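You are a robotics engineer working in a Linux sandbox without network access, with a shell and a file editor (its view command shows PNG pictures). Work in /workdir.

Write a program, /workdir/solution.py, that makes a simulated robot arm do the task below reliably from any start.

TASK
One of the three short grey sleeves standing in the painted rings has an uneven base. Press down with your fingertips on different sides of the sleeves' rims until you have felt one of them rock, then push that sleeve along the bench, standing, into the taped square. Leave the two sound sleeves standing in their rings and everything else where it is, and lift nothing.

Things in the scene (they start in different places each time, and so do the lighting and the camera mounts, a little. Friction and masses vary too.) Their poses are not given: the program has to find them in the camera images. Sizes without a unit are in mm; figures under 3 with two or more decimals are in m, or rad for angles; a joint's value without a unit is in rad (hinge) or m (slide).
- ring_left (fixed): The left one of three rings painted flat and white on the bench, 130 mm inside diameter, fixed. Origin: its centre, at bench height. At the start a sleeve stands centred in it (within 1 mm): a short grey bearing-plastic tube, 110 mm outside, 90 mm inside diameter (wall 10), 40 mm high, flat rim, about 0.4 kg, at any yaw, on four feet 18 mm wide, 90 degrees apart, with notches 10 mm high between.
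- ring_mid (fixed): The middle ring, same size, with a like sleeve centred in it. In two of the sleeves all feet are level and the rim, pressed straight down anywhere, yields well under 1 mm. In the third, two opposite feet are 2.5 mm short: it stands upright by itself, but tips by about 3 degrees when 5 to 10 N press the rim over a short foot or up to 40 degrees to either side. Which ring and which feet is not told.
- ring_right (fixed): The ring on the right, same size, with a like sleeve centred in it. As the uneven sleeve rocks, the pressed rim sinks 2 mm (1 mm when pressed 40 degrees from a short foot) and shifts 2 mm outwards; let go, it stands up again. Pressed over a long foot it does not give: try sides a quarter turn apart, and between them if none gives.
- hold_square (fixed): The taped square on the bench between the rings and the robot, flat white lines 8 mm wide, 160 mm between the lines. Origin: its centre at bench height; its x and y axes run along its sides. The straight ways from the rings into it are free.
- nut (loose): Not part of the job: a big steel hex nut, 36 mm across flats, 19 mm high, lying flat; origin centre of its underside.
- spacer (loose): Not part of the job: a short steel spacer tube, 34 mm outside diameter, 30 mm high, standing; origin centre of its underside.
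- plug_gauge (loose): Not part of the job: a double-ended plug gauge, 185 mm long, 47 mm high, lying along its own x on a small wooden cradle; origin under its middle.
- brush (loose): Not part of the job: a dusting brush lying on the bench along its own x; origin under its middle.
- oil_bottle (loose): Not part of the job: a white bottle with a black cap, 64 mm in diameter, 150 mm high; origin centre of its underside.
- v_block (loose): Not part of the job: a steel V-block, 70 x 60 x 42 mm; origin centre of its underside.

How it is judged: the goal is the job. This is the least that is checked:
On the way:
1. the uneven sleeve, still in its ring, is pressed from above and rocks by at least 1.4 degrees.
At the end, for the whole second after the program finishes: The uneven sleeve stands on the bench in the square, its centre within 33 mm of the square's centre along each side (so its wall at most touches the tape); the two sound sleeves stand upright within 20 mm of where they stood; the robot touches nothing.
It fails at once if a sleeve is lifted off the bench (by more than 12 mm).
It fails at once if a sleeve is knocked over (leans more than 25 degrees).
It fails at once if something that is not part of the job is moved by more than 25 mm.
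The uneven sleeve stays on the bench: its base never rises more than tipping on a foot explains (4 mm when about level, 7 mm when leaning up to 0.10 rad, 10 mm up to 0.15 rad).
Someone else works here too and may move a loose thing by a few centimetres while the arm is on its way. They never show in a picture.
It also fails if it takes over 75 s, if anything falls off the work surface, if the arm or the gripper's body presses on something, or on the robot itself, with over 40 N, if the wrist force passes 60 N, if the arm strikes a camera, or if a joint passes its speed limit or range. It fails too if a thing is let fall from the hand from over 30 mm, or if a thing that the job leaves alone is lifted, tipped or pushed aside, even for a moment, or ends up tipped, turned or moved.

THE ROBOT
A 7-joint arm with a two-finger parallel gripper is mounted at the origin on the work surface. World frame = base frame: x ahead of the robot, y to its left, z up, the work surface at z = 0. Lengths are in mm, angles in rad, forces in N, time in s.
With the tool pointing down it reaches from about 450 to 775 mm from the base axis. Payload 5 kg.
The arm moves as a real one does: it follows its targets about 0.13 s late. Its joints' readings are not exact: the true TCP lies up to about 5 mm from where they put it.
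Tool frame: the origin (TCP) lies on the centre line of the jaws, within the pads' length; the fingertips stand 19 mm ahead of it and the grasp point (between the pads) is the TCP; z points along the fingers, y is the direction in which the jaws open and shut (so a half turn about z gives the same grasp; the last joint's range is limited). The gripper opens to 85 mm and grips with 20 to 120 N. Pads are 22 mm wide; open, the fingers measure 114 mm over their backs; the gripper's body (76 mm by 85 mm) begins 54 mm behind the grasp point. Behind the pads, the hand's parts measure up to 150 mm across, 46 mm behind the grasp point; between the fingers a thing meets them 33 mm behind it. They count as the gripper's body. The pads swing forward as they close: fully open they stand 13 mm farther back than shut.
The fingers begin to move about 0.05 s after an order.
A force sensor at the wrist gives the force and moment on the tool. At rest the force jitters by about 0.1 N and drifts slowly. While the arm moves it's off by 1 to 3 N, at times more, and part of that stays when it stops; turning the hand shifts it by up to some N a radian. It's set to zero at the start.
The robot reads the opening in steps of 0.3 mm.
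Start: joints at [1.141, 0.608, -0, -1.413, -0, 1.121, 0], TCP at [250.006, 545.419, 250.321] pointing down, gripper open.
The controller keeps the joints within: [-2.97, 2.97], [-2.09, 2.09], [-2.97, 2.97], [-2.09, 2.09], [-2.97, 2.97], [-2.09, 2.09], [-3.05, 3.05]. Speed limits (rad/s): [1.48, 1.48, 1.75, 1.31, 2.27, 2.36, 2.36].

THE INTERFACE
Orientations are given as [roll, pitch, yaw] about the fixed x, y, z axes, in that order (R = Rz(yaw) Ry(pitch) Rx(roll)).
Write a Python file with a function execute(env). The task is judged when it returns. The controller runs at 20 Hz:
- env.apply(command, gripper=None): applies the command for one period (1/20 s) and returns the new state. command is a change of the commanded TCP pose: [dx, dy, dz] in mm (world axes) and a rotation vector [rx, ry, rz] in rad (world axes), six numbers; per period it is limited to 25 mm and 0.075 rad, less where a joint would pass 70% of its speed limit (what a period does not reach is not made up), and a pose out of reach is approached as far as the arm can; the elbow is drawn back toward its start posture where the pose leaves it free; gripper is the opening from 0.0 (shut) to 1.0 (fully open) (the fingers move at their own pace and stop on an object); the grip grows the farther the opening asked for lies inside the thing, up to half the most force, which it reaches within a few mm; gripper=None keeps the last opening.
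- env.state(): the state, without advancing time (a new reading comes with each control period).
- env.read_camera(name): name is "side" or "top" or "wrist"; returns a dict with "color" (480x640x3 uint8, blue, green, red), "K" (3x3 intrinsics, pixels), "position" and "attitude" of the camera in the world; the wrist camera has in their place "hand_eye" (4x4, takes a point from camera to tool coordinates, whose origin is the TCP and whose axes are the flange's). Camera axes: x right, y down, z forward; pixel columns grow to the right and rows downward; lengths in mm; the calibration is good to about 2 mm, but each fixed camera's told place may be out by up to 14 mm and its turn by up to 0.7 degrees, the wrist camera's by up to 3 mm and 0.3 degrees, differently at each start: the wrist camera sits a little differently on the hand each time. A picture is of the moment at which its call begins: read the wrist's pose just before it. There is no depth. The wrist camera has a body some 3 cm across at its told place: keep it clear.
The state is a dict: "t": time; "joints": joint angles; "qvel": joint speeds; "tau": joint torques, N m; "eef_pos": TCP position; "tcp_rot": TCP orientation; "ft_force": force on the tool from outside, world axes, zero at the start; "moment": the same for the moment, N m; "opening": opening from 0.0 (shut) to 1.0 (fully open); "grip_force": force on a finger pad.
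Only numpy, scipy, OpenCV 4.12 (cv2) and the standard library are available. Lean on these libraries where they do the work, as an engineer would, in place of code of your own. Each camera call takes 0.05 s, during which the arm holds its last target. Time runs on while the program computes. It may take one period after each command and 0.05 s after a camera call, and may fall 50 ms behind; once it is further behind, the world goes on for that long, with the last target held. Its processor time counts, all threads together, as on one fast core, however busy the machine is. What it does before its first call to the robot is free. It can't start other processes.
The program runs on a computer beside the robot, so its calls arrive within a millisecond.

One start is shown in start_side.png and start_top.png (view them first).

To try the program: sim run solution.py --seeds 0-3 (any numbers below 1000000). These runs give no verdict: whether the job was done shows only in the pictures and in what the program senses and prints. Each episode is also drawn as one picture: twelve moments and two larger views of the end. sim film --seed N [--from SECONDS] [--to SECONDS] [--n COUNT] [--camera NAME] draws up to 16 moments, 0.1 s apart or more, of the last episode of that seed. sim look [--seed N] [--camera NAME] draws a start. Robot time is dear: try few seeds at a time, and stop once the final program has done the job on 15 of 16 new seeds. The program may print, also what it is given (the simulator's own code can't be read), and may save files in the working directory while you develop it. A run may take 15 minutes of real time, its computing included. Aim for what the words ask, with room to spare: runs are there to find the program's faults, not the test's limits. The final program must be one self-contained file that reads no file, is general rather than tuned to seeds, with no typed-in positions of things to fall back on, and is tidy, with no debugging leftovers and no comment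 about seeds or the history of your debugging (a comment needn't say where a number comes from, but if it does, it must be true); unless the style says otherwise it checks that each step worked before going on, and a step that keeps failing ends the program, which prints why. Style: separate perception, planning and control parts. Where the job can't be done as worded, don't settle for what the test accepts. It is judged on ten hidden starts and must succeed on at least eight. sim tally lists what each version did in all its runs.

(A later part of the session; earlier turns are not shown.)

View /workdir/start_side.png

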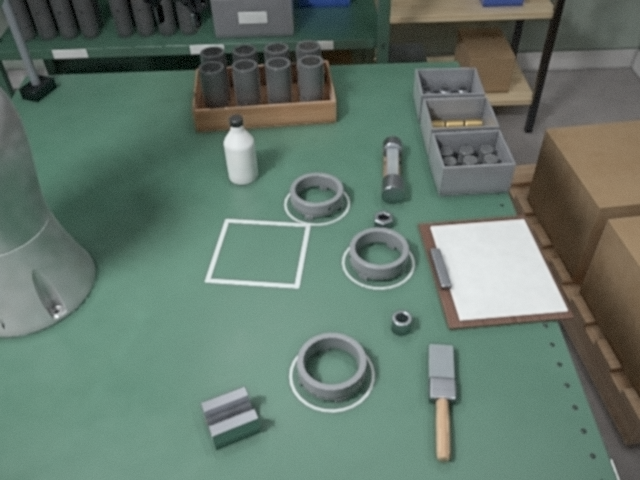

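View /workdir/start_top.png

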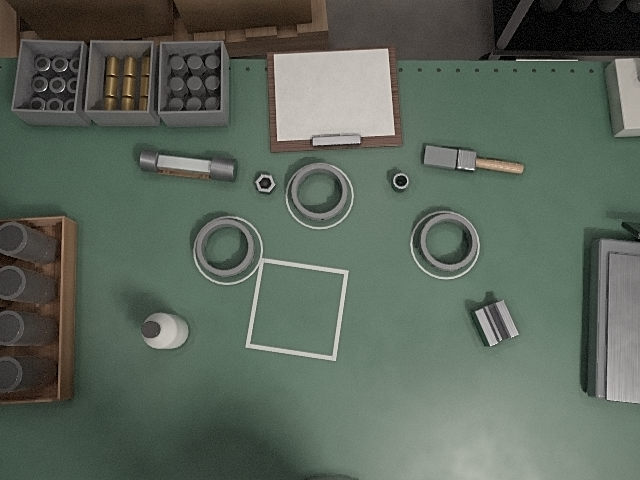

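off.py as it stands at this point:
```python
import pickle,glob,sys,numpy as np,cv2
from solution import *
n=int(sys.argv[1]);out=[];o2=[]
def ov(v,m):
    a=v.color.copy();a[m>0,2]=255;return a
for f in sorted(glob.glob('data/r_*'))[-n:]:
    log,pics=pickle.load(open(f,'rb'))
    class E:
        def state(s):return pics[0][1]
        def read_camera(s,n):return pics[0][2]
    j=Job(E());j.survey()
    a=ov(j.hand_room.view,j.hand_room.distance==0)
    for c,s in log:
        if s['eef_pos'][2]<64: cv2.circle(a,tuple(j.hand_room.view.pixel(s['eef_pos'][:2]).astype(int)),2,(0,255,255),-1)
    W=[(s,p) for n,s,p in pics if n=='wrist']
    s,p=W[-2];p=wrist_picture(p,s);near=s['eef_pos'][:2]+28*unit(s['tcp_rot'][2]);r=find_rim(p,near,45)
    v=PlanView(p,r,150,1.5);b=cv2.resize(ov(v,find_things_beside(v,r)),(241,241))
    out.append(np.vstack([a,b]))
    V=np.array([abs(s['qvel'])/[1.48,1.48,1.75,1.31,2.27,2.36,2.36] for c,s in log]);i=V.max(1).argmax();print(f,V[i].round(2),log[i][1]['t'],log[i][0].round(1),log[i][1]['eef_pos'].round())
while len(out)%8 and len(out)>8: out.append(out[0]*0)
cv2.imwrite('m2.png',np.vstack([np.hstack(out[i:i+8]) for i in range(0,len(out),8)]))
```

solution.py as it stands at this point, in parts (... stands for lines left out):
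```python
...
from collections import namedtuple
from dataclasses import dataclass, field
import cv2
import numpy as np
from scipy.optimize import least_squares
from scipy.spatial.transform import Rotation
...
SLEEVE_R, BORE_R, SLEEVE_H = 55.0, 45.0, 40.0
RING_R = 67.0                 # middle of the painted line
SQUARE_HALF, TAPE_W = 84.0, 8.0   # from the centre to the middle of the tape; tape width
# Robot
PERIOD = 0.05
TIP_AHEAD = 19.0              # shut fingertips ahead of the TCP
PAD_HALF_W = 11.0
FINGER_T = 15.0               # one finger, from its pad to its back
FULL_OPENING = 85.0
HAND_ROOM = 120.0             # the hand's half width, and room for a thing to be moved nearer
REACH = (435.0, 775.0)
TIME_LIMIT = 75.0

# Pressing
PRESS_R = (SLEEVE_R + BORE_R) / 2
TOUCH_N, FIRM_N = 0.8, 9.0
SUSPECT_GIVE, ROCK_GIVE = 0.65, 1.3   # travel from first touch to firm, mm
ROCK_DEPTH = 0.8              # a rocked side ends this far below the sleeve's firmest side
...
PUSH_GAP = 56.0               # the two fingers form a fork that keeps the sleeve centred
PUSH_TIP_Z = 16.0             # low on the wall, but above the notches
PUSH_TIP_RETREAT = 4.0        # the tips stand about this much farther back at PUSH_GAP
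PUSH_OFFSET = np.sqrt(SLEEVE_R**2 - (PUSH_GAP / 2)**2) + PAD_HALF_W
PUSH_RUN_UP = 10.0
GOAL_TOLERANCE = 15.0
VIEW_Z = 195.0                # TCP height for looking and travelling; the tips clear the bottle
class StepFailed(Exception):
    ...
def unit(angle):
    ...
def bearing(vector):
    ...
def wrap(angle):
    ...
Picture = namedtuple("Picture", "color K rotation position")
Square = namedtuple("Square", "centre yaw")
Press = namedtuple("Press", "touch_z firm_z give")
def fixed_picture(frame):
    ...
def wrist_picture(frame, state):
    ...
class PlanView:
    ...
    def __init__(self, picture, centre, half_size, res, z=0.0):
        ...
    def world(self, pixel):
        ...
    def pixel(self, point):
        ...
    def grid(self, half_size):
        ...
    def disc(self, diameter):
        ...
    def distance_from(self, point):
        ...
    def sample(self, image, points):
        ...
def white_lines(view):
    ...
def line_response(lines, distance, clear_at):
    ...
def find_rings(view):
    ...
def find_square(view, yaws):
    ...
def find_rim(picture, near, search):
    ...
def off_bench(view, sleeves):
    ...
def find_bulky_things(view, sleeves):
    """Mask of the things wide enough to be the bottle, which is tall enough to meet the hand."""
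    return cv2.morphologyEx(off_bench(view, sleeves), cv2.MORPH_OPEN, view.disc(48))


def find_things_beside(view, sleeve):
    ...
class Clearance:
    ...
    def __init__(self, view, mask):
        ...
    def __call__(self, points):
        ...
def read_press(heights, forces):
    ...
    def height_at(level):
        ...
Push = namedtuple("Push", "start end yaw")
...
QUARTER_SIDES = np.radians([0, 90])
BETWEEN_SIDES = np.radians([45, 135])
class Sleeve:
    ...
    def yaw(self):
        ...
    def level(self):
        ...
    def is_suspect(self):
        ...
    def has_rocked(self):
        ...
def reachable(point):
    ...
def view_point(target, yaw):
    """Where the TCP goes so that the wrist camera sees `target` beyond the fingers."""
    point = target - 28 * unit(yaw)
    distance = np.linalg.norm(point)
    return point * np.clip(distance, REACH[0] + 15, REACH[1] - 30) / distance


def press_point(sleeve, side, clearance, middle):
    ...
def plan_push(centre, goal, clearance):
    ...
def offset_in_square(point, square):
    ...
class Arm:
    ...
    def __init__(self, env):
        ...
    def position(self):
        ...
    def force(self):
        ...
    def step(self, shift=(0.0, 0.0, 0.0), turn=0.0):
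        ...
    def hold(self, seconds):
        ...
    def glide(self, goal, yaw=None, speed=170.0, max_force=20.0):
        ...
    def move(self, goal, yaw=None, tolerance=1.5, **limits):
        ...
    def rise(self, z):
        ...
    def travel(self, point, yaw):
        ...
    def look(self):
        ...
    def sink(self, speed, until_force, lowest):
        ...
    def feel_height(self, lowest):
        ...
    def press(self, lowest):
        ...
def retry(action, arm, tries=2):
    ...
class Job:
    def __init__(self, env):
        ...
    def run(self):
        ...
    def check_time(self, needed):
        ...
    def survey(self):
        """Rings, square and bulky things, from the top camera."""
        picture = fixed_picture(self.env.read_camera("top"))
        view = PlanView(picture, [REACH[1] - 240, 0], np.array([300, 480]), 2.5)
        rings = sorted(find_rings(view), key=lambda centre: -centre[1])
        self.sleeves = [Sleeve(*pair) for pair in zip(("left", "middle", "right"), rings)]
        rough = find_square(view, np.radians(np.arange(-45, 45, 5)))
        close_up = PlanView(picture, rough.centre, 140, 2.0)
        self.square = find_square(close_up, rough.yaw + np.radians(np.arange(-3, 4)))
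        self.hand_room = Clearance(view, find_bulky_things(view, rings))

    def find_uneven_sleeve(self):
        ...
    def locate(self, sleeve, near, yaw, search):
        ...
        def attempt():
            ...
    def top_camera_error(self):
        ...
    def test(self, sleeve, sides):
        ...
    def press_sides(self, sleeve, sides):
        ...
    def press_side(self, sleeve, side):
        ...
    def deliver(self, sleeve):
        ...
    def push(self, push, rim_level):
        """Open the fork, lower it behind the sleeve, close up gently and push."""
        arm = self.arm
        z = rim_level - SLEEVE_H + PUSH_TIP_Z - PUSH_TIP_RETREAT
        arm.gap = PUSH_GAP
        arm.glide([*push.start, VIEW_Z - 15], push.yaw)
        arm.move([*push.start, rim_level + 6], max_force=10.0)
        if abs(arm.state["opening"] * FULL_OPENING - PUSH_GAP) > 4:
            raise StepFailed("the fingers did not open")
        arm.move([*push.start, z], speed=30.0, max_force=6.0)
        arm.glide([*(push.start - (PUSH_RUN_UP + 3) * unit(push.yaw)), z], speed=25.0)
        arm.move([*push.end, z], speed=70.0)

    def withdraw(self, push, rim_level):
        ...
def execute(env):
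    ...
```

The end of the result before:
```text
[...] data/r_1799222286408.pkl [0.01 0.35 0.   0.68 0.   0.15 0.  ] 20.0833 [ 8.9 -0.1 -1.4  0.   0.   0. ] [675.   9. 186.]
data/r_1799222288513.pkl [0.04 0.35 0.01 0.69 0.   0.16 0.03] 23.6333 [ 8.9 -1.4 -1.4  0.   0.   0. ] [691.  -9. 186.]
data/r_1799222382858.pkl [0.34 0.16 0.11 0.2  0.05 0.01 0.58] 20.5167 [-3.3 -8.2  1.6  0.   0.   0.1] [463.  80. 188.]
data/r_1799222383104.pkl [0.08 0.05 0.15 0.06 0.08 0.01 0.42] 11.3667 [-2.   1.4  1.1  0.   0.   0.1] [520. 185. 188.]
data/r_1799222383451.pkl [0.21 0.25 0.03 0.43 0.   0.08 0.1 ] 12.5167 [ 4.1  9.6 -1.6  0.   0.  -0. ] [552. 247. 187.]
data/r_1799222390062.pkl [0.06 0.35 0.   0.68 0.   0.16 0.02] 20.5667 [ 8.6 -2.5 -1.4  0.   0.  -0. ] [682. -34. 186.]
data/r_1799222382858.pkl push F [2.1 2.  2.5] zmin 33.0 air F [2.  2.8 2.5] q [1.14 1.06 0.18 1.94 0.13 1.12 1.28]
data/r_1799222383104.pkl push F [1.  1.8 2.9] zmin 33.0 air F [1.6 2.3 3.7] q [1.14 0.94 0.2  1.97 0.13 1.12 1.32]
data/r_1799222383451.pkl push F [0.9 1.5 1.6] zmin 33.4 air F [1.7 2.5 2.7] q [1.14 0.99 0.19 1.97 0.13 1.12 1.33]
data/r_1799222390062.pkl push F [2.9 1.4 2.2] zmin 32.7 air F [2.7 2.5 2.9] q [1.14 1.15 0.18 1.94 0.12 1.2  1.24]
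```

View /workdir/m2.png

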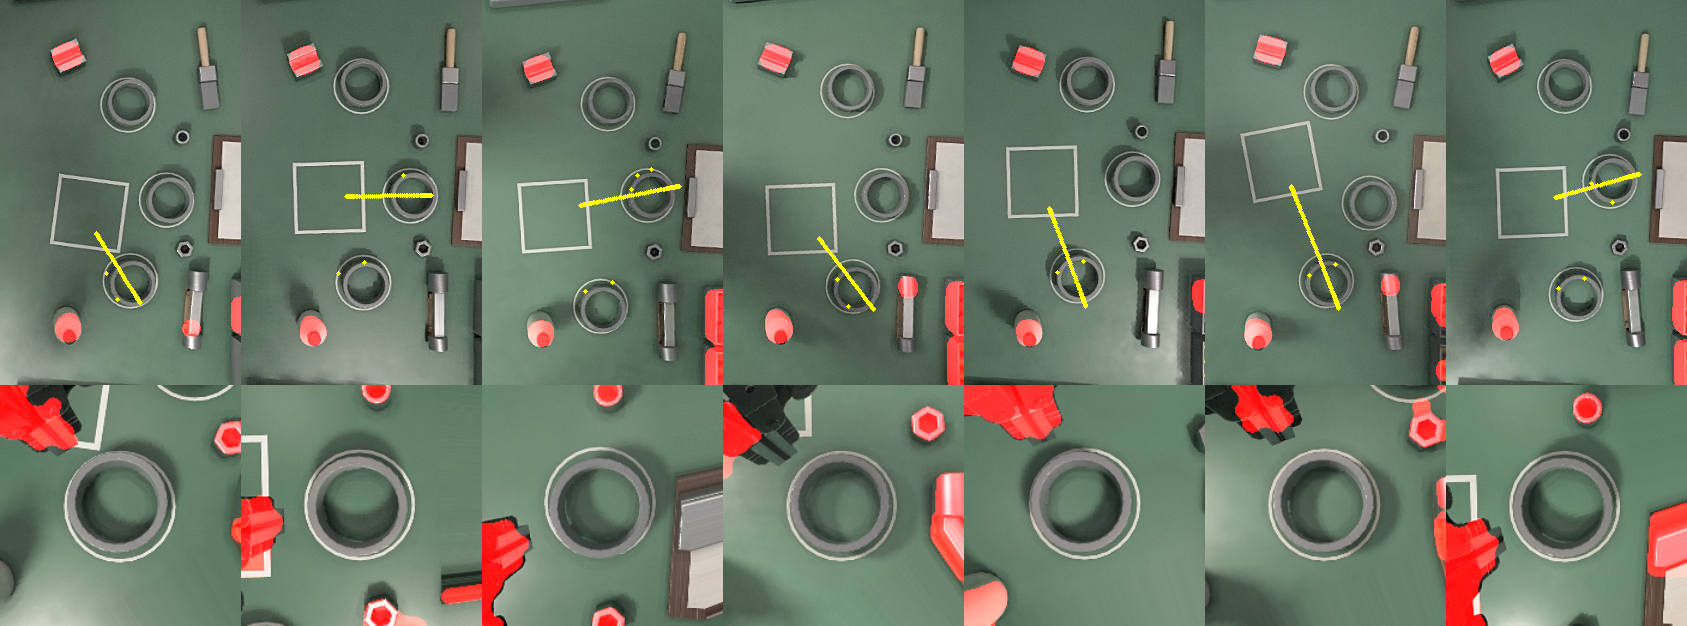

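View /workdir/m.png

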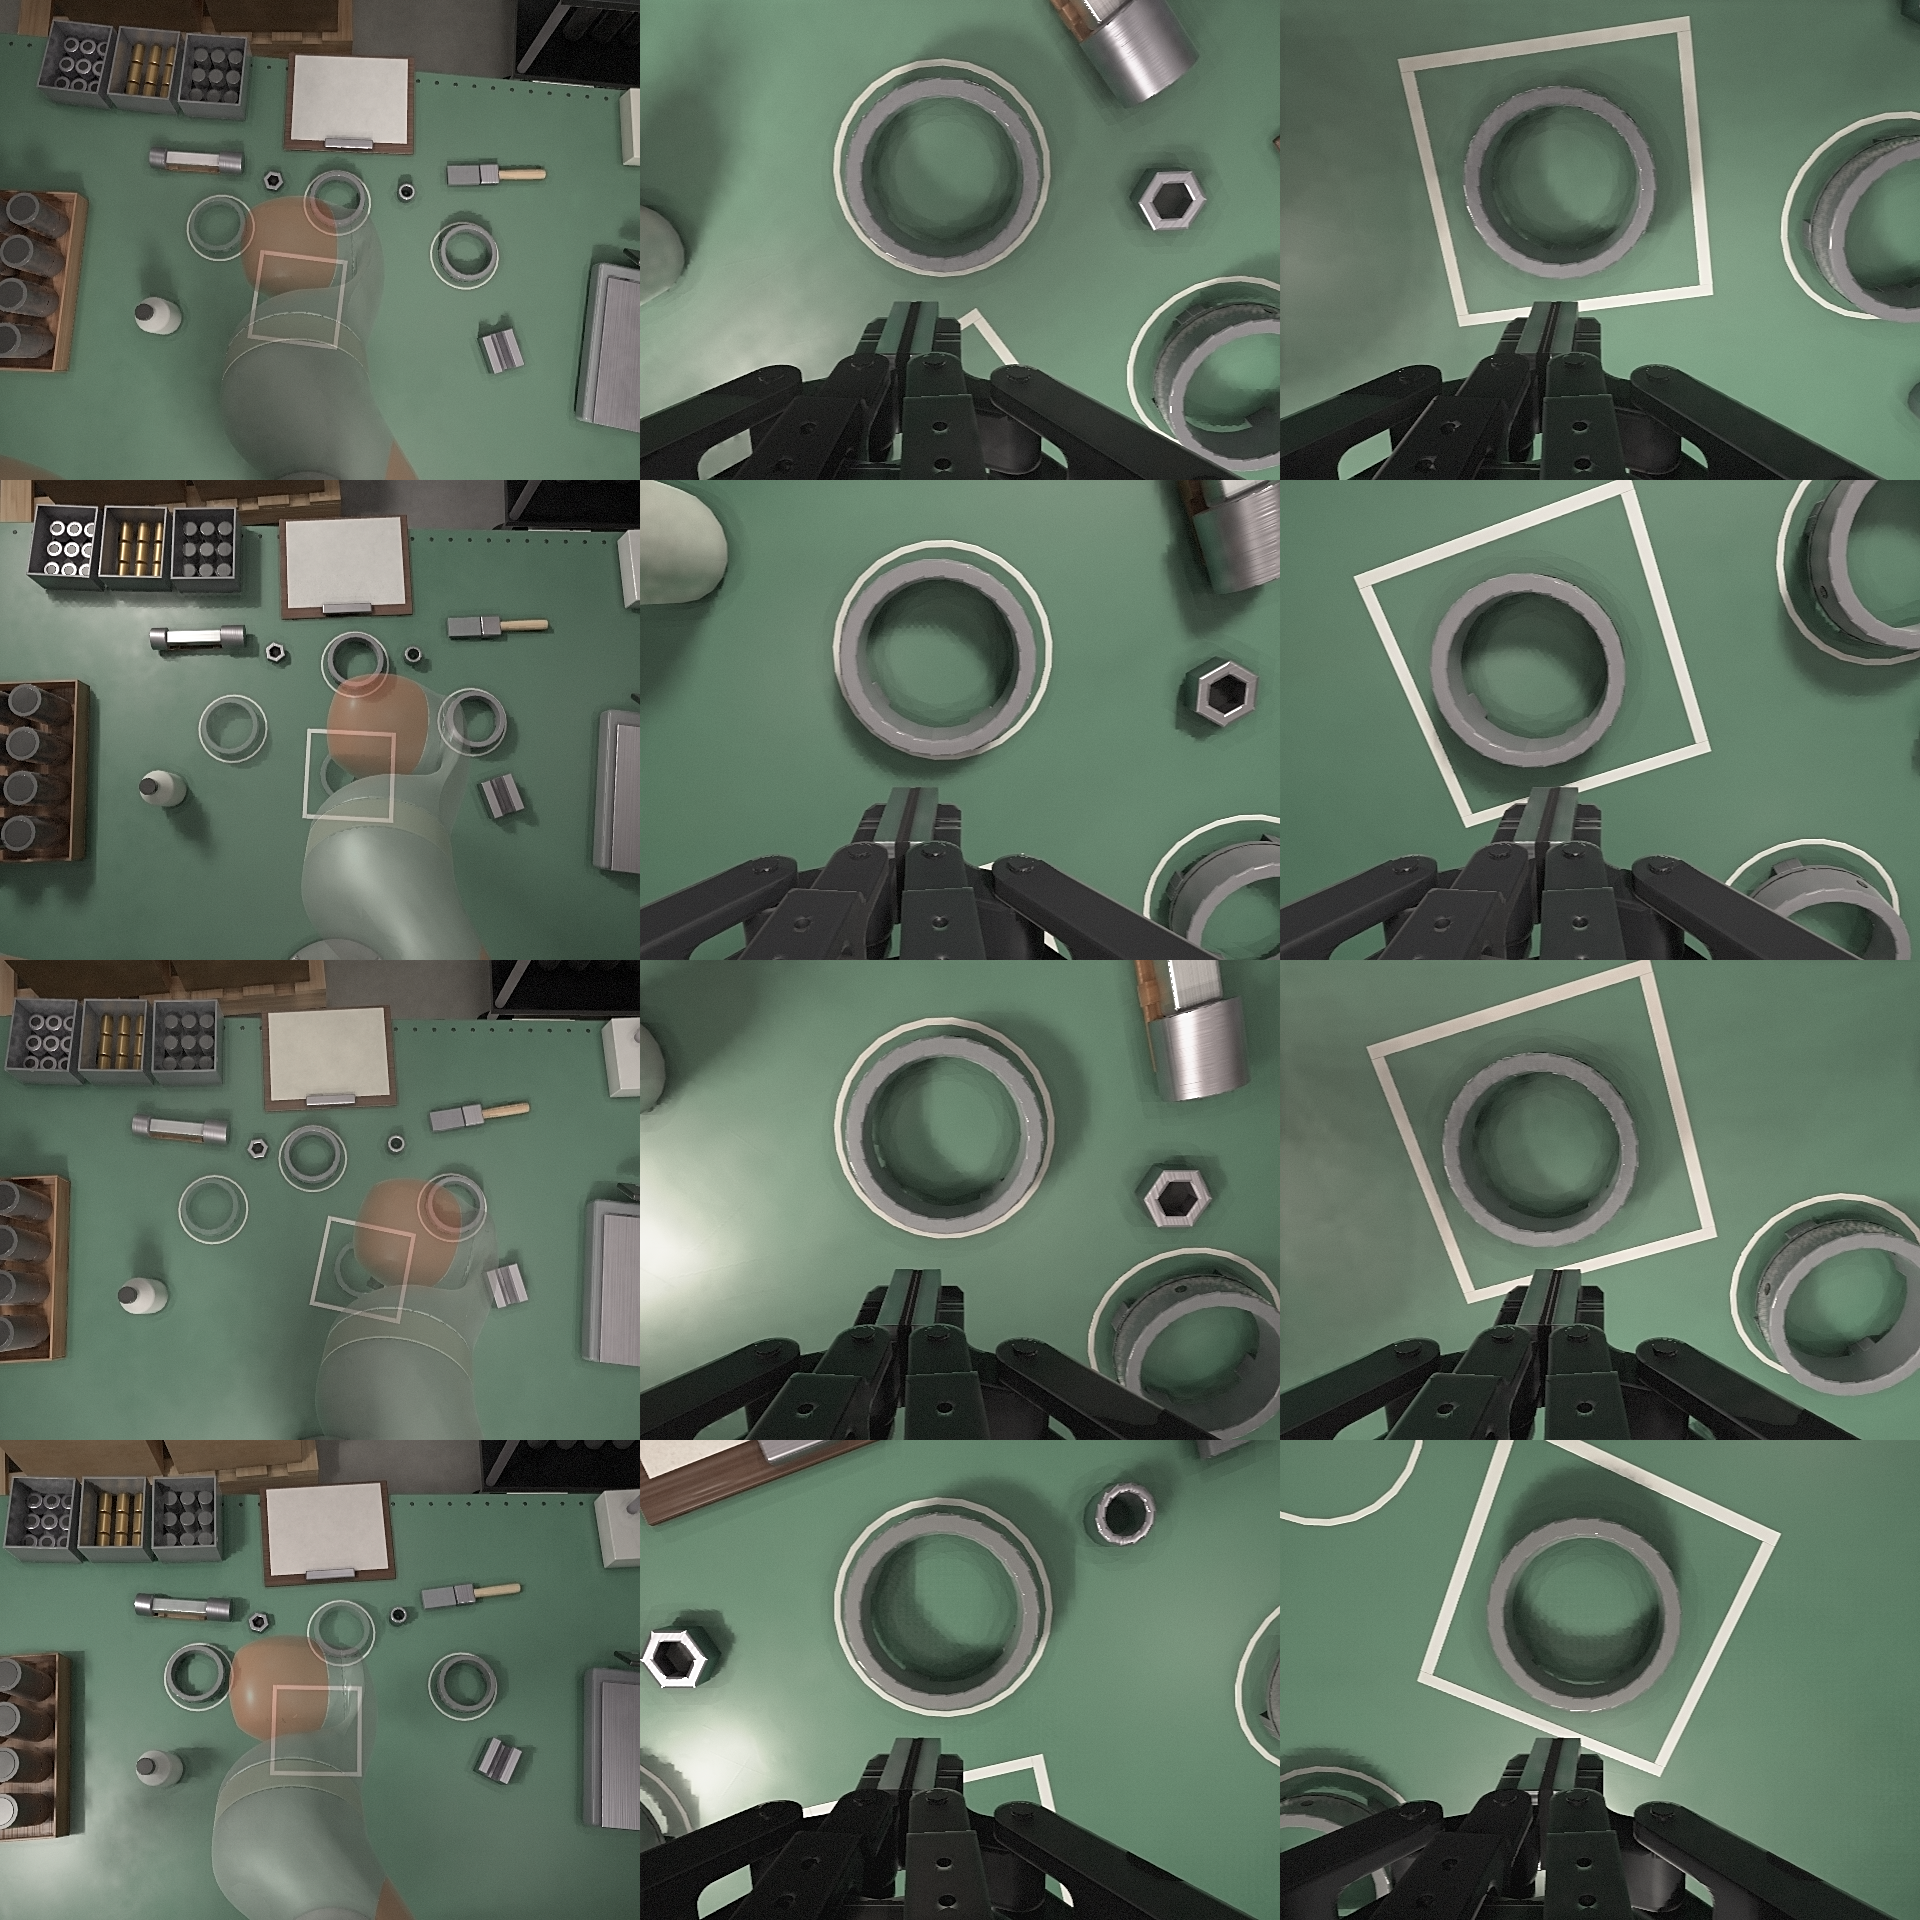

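```bash
cd /workdir; sed -i 's/view.disc(48))/view.disc(54))/; s/arm.glide(\[\*push.start, VIEW_Z - 15\], push.yaw)/arm.glide([*push.start, VIEW_Z - 15], push.yaw, speed=100.0)/' solution.py; python3 off.py 7 >/dev/null
cat > inj.py <<'E'

_e0=execute
class _Inj:
    def __init__(s,e): s.e=e;s.n=0
    def state(s): return s.e.state()
    def read_camera(s,n): return s.e.read_camera(n)
    def apply(s,c,gripper=None):
        st=dict(s.e.apply(c,gripper=gripper))
        if st['eef_pos'][2]<40 and np.hypot(c[0],c[1])>3:
            s.n+=1
            if s.n==15: st['ft_force']=st['ft_force']+np.array([25.,0,0])
        return st
def execute(env): _e0(_Inj(env))
E
cat solution.py inj.py rec.py > dev.py; sim run dev.py --seeds 7
```

View /workdir/m2.png

```text
seed 7: ran (46.27 s, 0.07 s of it while the program computed)
  peaks (forces smoothed over 0.04 s; joint_speed as a share of its limit): {'wrist_N': 15.5, 'joint_speed': 0.43}
  printed:
    left sleeve, side   0 deg: gives 0.12 mm, firm at 61.32 mm
    left sleeve, side  90 deg: gives 0.14 mm, firm at 61.61 mm
    middle sleeve, side   0 deg: gives 0.14 mm, firm at 61.51 mm
    middle sleeve, side  90 deg: gives 0.15 mm, firm at 61.82 mm
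    right sleeve, side   0 deg: gives 2.17 mm, firm at 58.94 mm
    right sleeve, side  90 deg: gives 0.25 mm, firm at 61.16 mm
    the right sleeve rocks
    push interrupted: the hand met something at [ 511. -198.   33.]
    the sleeve stands [ 1.4 -1.8] mm from the square's centre
    done
    data/r_1799222451779.pkl
seed 7 drawn, picture: /workdir/pics/film_12_7.png
1 run
```

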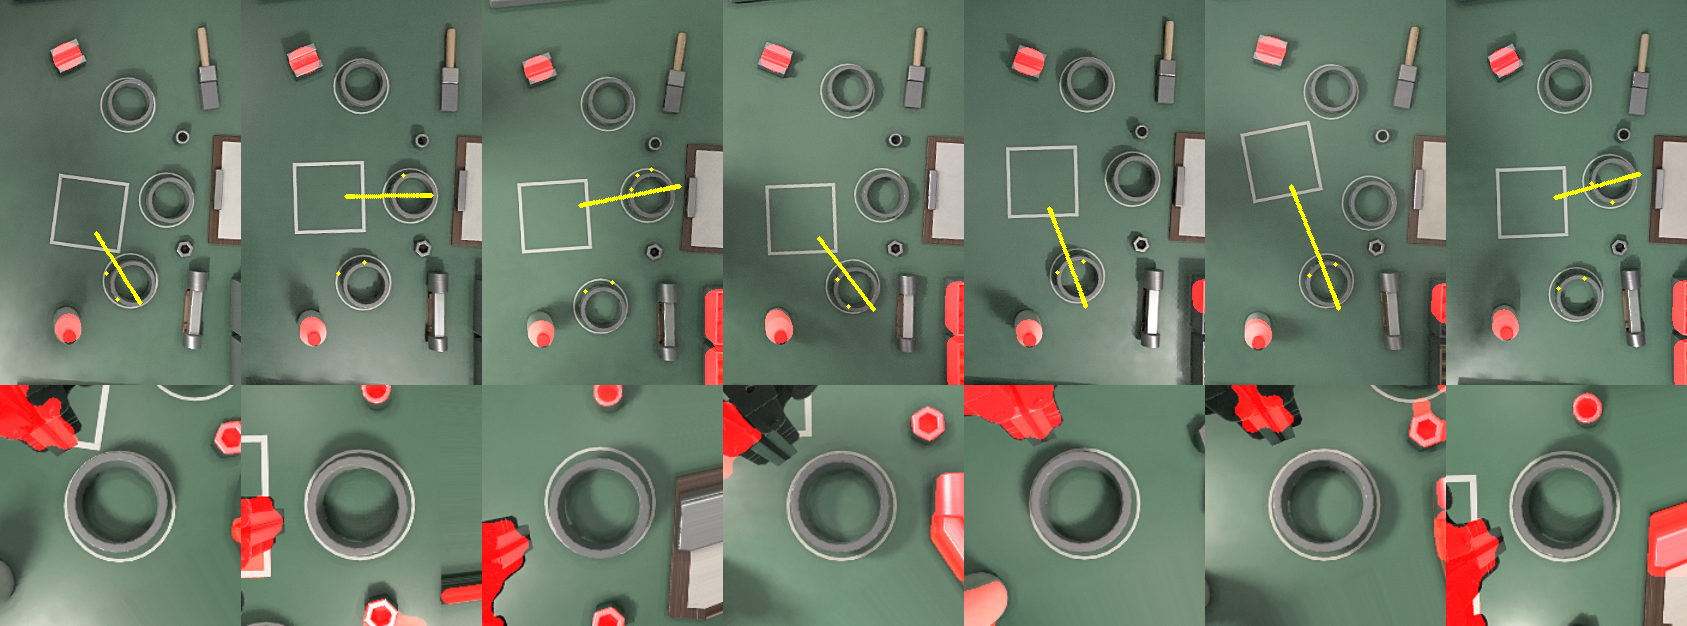

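```bash
cd /workdir; python3 - <<'E'
s=open('solution.py').read()
def rep(x,y):
    global s
    assert s.count(x)==1,x
    s=s.replace(x,y)
rep("REACH = (435.0, 775.0)\n","REACH = (422.0, 775.0)        # from the base axis, short of the elbow's limits\n")
rep("REACH[0] + 15, REACH[1] - 30","REACH[0] + 30, REACH[1] - 30")
rep("[REACH[1] - 240, 0], np.array([300, 480]), 2.5)","SEARCH_CENTRE, SEARCH_HALF_SIZE, 2.5)")
rep("\n# Robot\n","SEARCH_CENTRE, SEARCH_HALF_SIZE = np.array([535, 0]), np.array([300, 480])   # bench ahead\n\n# Robot\n")
open('solution.py','w').write(s)
E
sim run solution.py --seeds 100-103
```

```text
seed 100: ran (31.32 s, 0.07 s of it while the program computed)
  peaks (forces smoothed over 0.04 s; joint_speed as a share of its limit): {'wrist_N': 11.76, 'joint_speed': 0.53}
  printed:
    left sleeve, side   0 deg: gives 0.19 mm, firm at 61.33 mm
    left sleeve, side  90 deg: gives 0.13 mm, firm at 61.61 mm
    middle sleeve, side   0 deg: gives 2.36 mm, firm at 59.24 mm
    middle sleeve, side  90 deg: gives 0.14 mm, firm at 61.79 mm
    the middle sleeve rocks
    the sleeve stands [-0.7  0.4] mm from the square's centre
    done
seed 101: ran (22.97 s, 0.07 s of it while the program computed)
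  peaks (forces smoothed over 0.04 s; joint_speed as a share of its limit): {'wrist_N': 11.88, 'joint_speed': 0.6}
  printed:
    left sleeve, side   0 deg: gives 0.48 mm, firm at 60.97 mm
    left sleeve, side  90 deg: gives 1.96 mm, firm at 59.76 mm
    the left sleeve rocks
    the sleeve stands [-1.2  1.9] mm from the square's centre
    done
seed 102: ran (27.57 s, 0.07 s of it while the program computed)
  peaks (forces smoothed over 0.04 s; joint_speed as a share of its limit): {'wrist_N': 11.66, 'joint_speed': 0.43}
  printed:
    left sleeve, side   0 deg: gives 1.37 mm, firm at 60.38 mm
    left sleeve, side  90 deg: gives 1.85 mm, firm at 59.65 mm
    left sleeve, side  45 deg: gives 0.16 mm, firm at 61.20 mm
    the left sleeve rocks
    the sleeve stands [-1.3  0.1] mm from the square's centre
    done
seed 103: ran (23.32 s, 0.07 s of it while the program computed)
  peaks (forces smoothed over 0.04 s; joint_speed as a share of its limit): {'wrist_N': 10.54, 'joint_speed': 0.42}
  printed:
    left sleeve, side   0 deg: gives 0.29 mm, firm at 60.95 mm
    left sleeve, side  90 deg: gives 2.24 mm, firm at 59.28 mm
    the left sleeve rocks
    the sleeve stands [-0.8 -1.4] mm from the square's centre
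    done
seed 100 drawn, picture: /workdir/pics/film_16_100.png
seed 101 drawn, picture: /workdir/pics/film_16_101.png
seed 102 drawn, picture: /workdir/pics/film_16_102.png
seed 103 drawn, picture: /workdir/pics/film_16_103.png
4 run
```

```bash
cd /workdir; sim run solution.py --seeds 104-109 | grep -v drawn
```

```text
seed 104: ran (34.07 s, 0.07 s of it while the program computed)
  peaks (forces smoothed over 0.04 s; joint_speed as a share of its limit): {'wrist_N': 12.04, 'joint_speed': 0.53}
  printed:
    left sleeve, side   0 deg: gives 0.14 mm, firm at 61.87 mm
    left sleeve, side  90 deg: gives 0.12 mm, firm at 61.65 mm
    middle sleeve, side   0 deg: gives 1.55 mm, firm at 60.08 mm
    middle sleeve, side  90 deg: gives 1.78 mm, firm at 60.12 mm
    middle sleeve, side  45 deg: gives 0.14 mm, firm at 61.61 mm
    the middle sleeve rocks
    the sleeve stands [0.8 1.5] mm from the square's centre
    done
seed 105: ran (31.52 s, 0.07 s of it while the program computed)
  peaks (forces smoothed over 0.04 s; joint_speed as a share of its limit): {'wrist_N': 11.98, 'joint_speed': 0.5}
  printed:
    left sleeve, side   0 deg: gives 0.14 mm, firm at 61.32 mm
    left sleeve, side  90 deg: gives 0.13 mm, firm at 61.64 mm
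    middle sleeve, side   0 deg: gives 2.25 mm, firm at 59.38 mm
    middle sleeve, side  90 deg: gives 0.13 mm, firm at 61.83 mm
    the middle sleeve rocks
    the sleeve stands [0.9 0.7] mm from the square's centre
    done
seed 106: ran (31.82 s, 0.07 s of it while the program computed)
  peaks (forces smoothed over 0.04 s; joint_speed as a share of its limit): {'wrist_N': 13.11, 'joint_speed': 0.5}
  printed:
    left sleeve, side   0 deg: gives 0.12 mm, firm at 61.29 mm
    left sleeve, side  90 deg: gives 0.14 mm, firm at 61.59 mm
    middle sleeve, side   0 deg: gives 0.17 mm, firm at 61.52 mm
    middle sleeve, side  90 deg: gives 2.31 mm, firm at 59.63 mm
    the middle sleeve rocks
    the sleeve stands [-0.6  2.6] mm from the square's centre
    done
seed 107: ran (31.47 s, 0.07 s of it while the program computed)
  peaks (forces smoothed over 0.04 s; joint_speed as a share of its limit): {'wrist_N': 12.82, 'joint_speed': 0.52}
  printed:
    left sleeve, side   0 deg: gives 0.13 mm, firm at 61.26 mm
    left sleeve, side  90 deg: gives 0.15 mm, firm at 61.55 mm
    middle sleeve, side   0 deg: gives 0.17 mm, firm at 61.55 mm
    middle sleeve, side  90 deg: gives 2.32 mm, firm at 59.61 mm
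    the middle sleeve rocks
    the sleeve stands [1.3 1.8] mm from the square's centre
    done
seed 108: ran (23.72 s, 0.07 s of it while the program computed)
  peaks (forces smoothed over 0.04 s; joint_speed as a share of its limit): {'wrist_N': 11.55, 'joint_speed': 0.41}
  printed:
    left sleeve, side   0 deg: gives 0.17 mm, firm at 61.32 mm
    left sleeve, side  90 deg: gives 2.34 mm, firm at 59.37 mm
    the left sleeve rocks
    the sleeve stands [-1.9  0.3] mm from the square's centre
    done
seed 109: ran (41.88 s, 0.07 s of it while the program computed)
  peaks (forces smoothed over 0.04 s; joint_speed as a share of its limit): {'wrist_N': 13.3, 'joint_speed': 0.42}
  printed:
    left sleeve, side   0 deg: gives 0.13 mm, firm at 61.28 mm
    left sleeve, side  90 deg: gives 0.15 mm, firm at 61.57 mm
    middle sleeve, side   0 deg: gives 0.13 mm, firm at 61.54 mm
    middle sleeve, side  90 deg: gives 0.16 mm, firm at 61.83 mm
    right sleeve, side   0 deg: gives 2.31 mm, firm at 59.40 mm
    right sleeve, side  90 deg: gives 0.23 mm, firm at 61.31 mm
    the right sleeve rocks
    the sleeve stands [-0.9 -5.1] mm from the square's centre
    done
6 run
```

```bash
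cd /workdir; sim run solution.py --seeds 110-115 | grep -v drawn; for s in $(seq 100 115); do sim look --seed $s --camera top | sed 's/picture: //' ; done > looks.txt
python3 - <<'E'
import cv2,glob,numpy as np
L=open('looks.txt').read().split();A=[];B=[]
for s,l in zip(range(100,116),L):
    f=cv2.imread(glob.glob(f'pics/film_*_{s}.png')[0]);e=f[675:,600:];a=cv2.resize(cv2.imread(l),(600,450),interpolation=cv2.INTER_AREA)
    g=lambda x:cv2.cvtColor(x,6)
    o=np.dstack([g(e),g(e),g(a)])[70:370,70:550].copy();cv2.putText(o,str(s),(5,290),0,.7,(0,255,255),2);A.append(o)
    B.append(cv2.resize(f[675:,:600],(400,300)))
cv2.imwrite('m.png',np.vstack([np.hstack(A[i:i+4]) for i in range(0,16,4)]))
cv2.imwrite('m2.png',np.vstack([np.hstack(B[i:i+4]) for i in range(0,16,4)]))
E
sim tally
```

View /workdir/m.png

View /workdir/m2.png

```text
seed 110: ran (26.02 s, 0.07 s of it while the program computed)
  peaks (forces smoothed over 0.04 s; joint_speed as a share of its limit): {'wrist_N': 12.55, 'joint_speed': 0.41}
  printed:
    left sleeve, side   0 deg: gives 1.64 mm, firm at 59.86 mm
    left sleeve, side  90 deg: gives 1.46 mm, firm at 60.29 mm
    left sleeve, side  45 deg: gives 0.14 mm, firm at 61.45 mm
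    the left sleeve rocks
    the sleeve stands [-0.5  2.1] mm from the square's centre
    done
seed 111: ran (42.12 s, 0.07 s of it while the program computed)
  peaks (forces smoothed over 0.04 s; joint_speed as a share of its limit): {'wrist_N': 15.52, 'joint_speed': 0.52}
  printed:
    left sleeve, side   0 deg: gives 0.16 mm, firm at 61.06 mm
    left sleeve, side  90 deg: gives 0.11 mm, firm at 61.36 mm
    middle sleeve, side   0 deg: gives 0.14 mm, firm at 61.57 mm
    middle sleeve, side  90 deg: gives 0.15 mm, firm at 61.85 mm
    right sleeve, side   0 deg: gives 1.44 mm, firm at 59.91 mm
    right sleeve, side  90 deg: gives 1.77 mm, firm at 59.90 mm
    right sleeve, side  45 deg: gives 0.13 mm, firm at 61.74 mm
    the right sleeve rocks
    trying again: no sleeve's rim can be seen near [ 559. -201.]
    the sleeve stands [-4.3  1.5] mm from the square's centre
    done
seed 112: ran (39.93 s, 0.07 s of it while the program computed)
  peaks (forces smoothed over 0.04 s; joint_speed as a share of its limit): {'wrist_N': 14.79, 'joint_speed': 0.56}
  printed:
    left sleeve, side   0 deg: gives 0.23 mm, firm at 61.65 mm
    left sleeve, side  90 deg: gives 0.14 mm, firm at 61.48 mm
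    middle sleeve, side   0 deg: gives 0.16 mm, firm at 61.50 mm
    middle sleeve, side  90 deg: gives 0.17 mm, firm at 61.81 mm
    right sleeve, side   0 deg: gives 0.15 mm, firm at 61.35 mm
    right sleeve, side  90 deg: gives 2.34 mm, firm at 59.35 mm
    the right sleeve rocks
    the sleeve stands [-0.8 -1.3] mm from the square's centre
    done
seed 113: ran (43.23 s, 0.07 s of it while the program computed)
  peaks (forces smoothed over 0.04 s; joint_speed as a share of its limit): {'wrist_N': 15.68, 'joint_speed': 0.43}
  printed:
    left sleeve, side   0 deg: gives 0.14 mm, firm at 61.04 mm
    left sleeve, side  90 deg: gives 0.15 mm, firm at 61.35 mm
    middle sleeve, side   0 deg: gives 0.13 mm, firm at 61.56 mm
    middle sleeve, side  90 deg: gives 0.15 mm, firm at 61.87 mm
    right sleeve, side   0 deg: gives 1.91 mm, firm at 60.00 mm
    right sleeve, side  90 deg: gives 1.19 mm, firm at 60.53 mm
    right sleeve, side  45 deg: gives 0.16 mm, firm at 61.72 mm
    the right sleeve rocks
    the sleeve stands [ 1.6 -1.5] mm from the square's centre
    done
seed 114: ran (42.33 s, 0.07 s of it while the program computed)
  peaks (forces smoothed over 0.04 s; joint_speed as a share of its limit): {'wrist_N': 51.16, 'joint_speed': 0.51}
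  printed:
    trying again: the hand met something at [507. 197.  62.]
    left sleeve, side   0 deg: gives 0.15 mm, firm at 61.25 mm
    left sleeve, side  90 deg: gives 0.17 mm, firm at 61.55 mm
    middle sleeve, side   0 deg: gives 0.11 mm, firm at 61.58 mm
    middle sleeve, side  90 deg: gives 0.15 mm, firm at 61.87 mm
    right sleeve, side   0 deg: gives 1.90 mm, firm at 59.41 mm
    right sleeve, side  90 deg: gives 1.34 mm, firm at 60.28 mm
    the right sleeve rocks
    the sleeve stands [0.3 0.1] mm from the square's centre
    done
seed 115: ran (39.67 s, 0.07 s of it while the program computed)
  peaks (forces smoothed over 0.04 s; joint_speed as a share of its limit): {'wrist_N': 11.81, 'joint_speed': 0.5}
  printed:
    left sleeve, side   0 deg: gives 0.11 mm, firm at 61.30 mm
    left sleeve, side  90 deg: gives 0.13 mm, firm at 61.59 mm
    middle sleeve, side   0 deg: gives 0.12 mm, firm at 61.58 mm
    middle sleeve, side  90 deg: gives 0.13 mm, firm at 61.91 mm
    right sleeve, side   0 deg: gives 0.18 mm, firm at 61.21 mm
    right sleeve, side  90 deg: gives 2.27 mm, firm at 59.38 mm
    the right sleeve rocks
    the sleeve stands [0.6 3.3] mm from the square's centre
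    done
6 run
version 1, grab.py: 3 runs, on seeds 0-2; peak wrist force 0 N, highest fall 0 mm, largest shift of a thing to be left alone 0 mm
version 2, dev.py: 1 runs, on seeds 0; peak wrist force 24 N, highest fall 0 mm, largest shift of a thing to be left alone 0 mm
version 3, dev.py: 3 runs, on seeds 0-2; peak wrist force 16 N, highest fall 0 mm, largest shift of a thing to be left alone 0 mm
version 4, dev.py: 4 runs, on seeds 3-6; peak wrist force 13 N, highest fall 0 mm, largest shift of a thing to be left alone 0 mm
version 5, dev.py: 1 runs, on seeds 7; peak wrist force 16 N, highest fall 0 mm, largest shift of a thing to be left alone 0 mm
version 6, solution.py as it stands: 16 runs, on seeds 100-115; peak wrist force 51 N, highest fall 0 mm, largest shift of a thing to be left alone 0 mm
```

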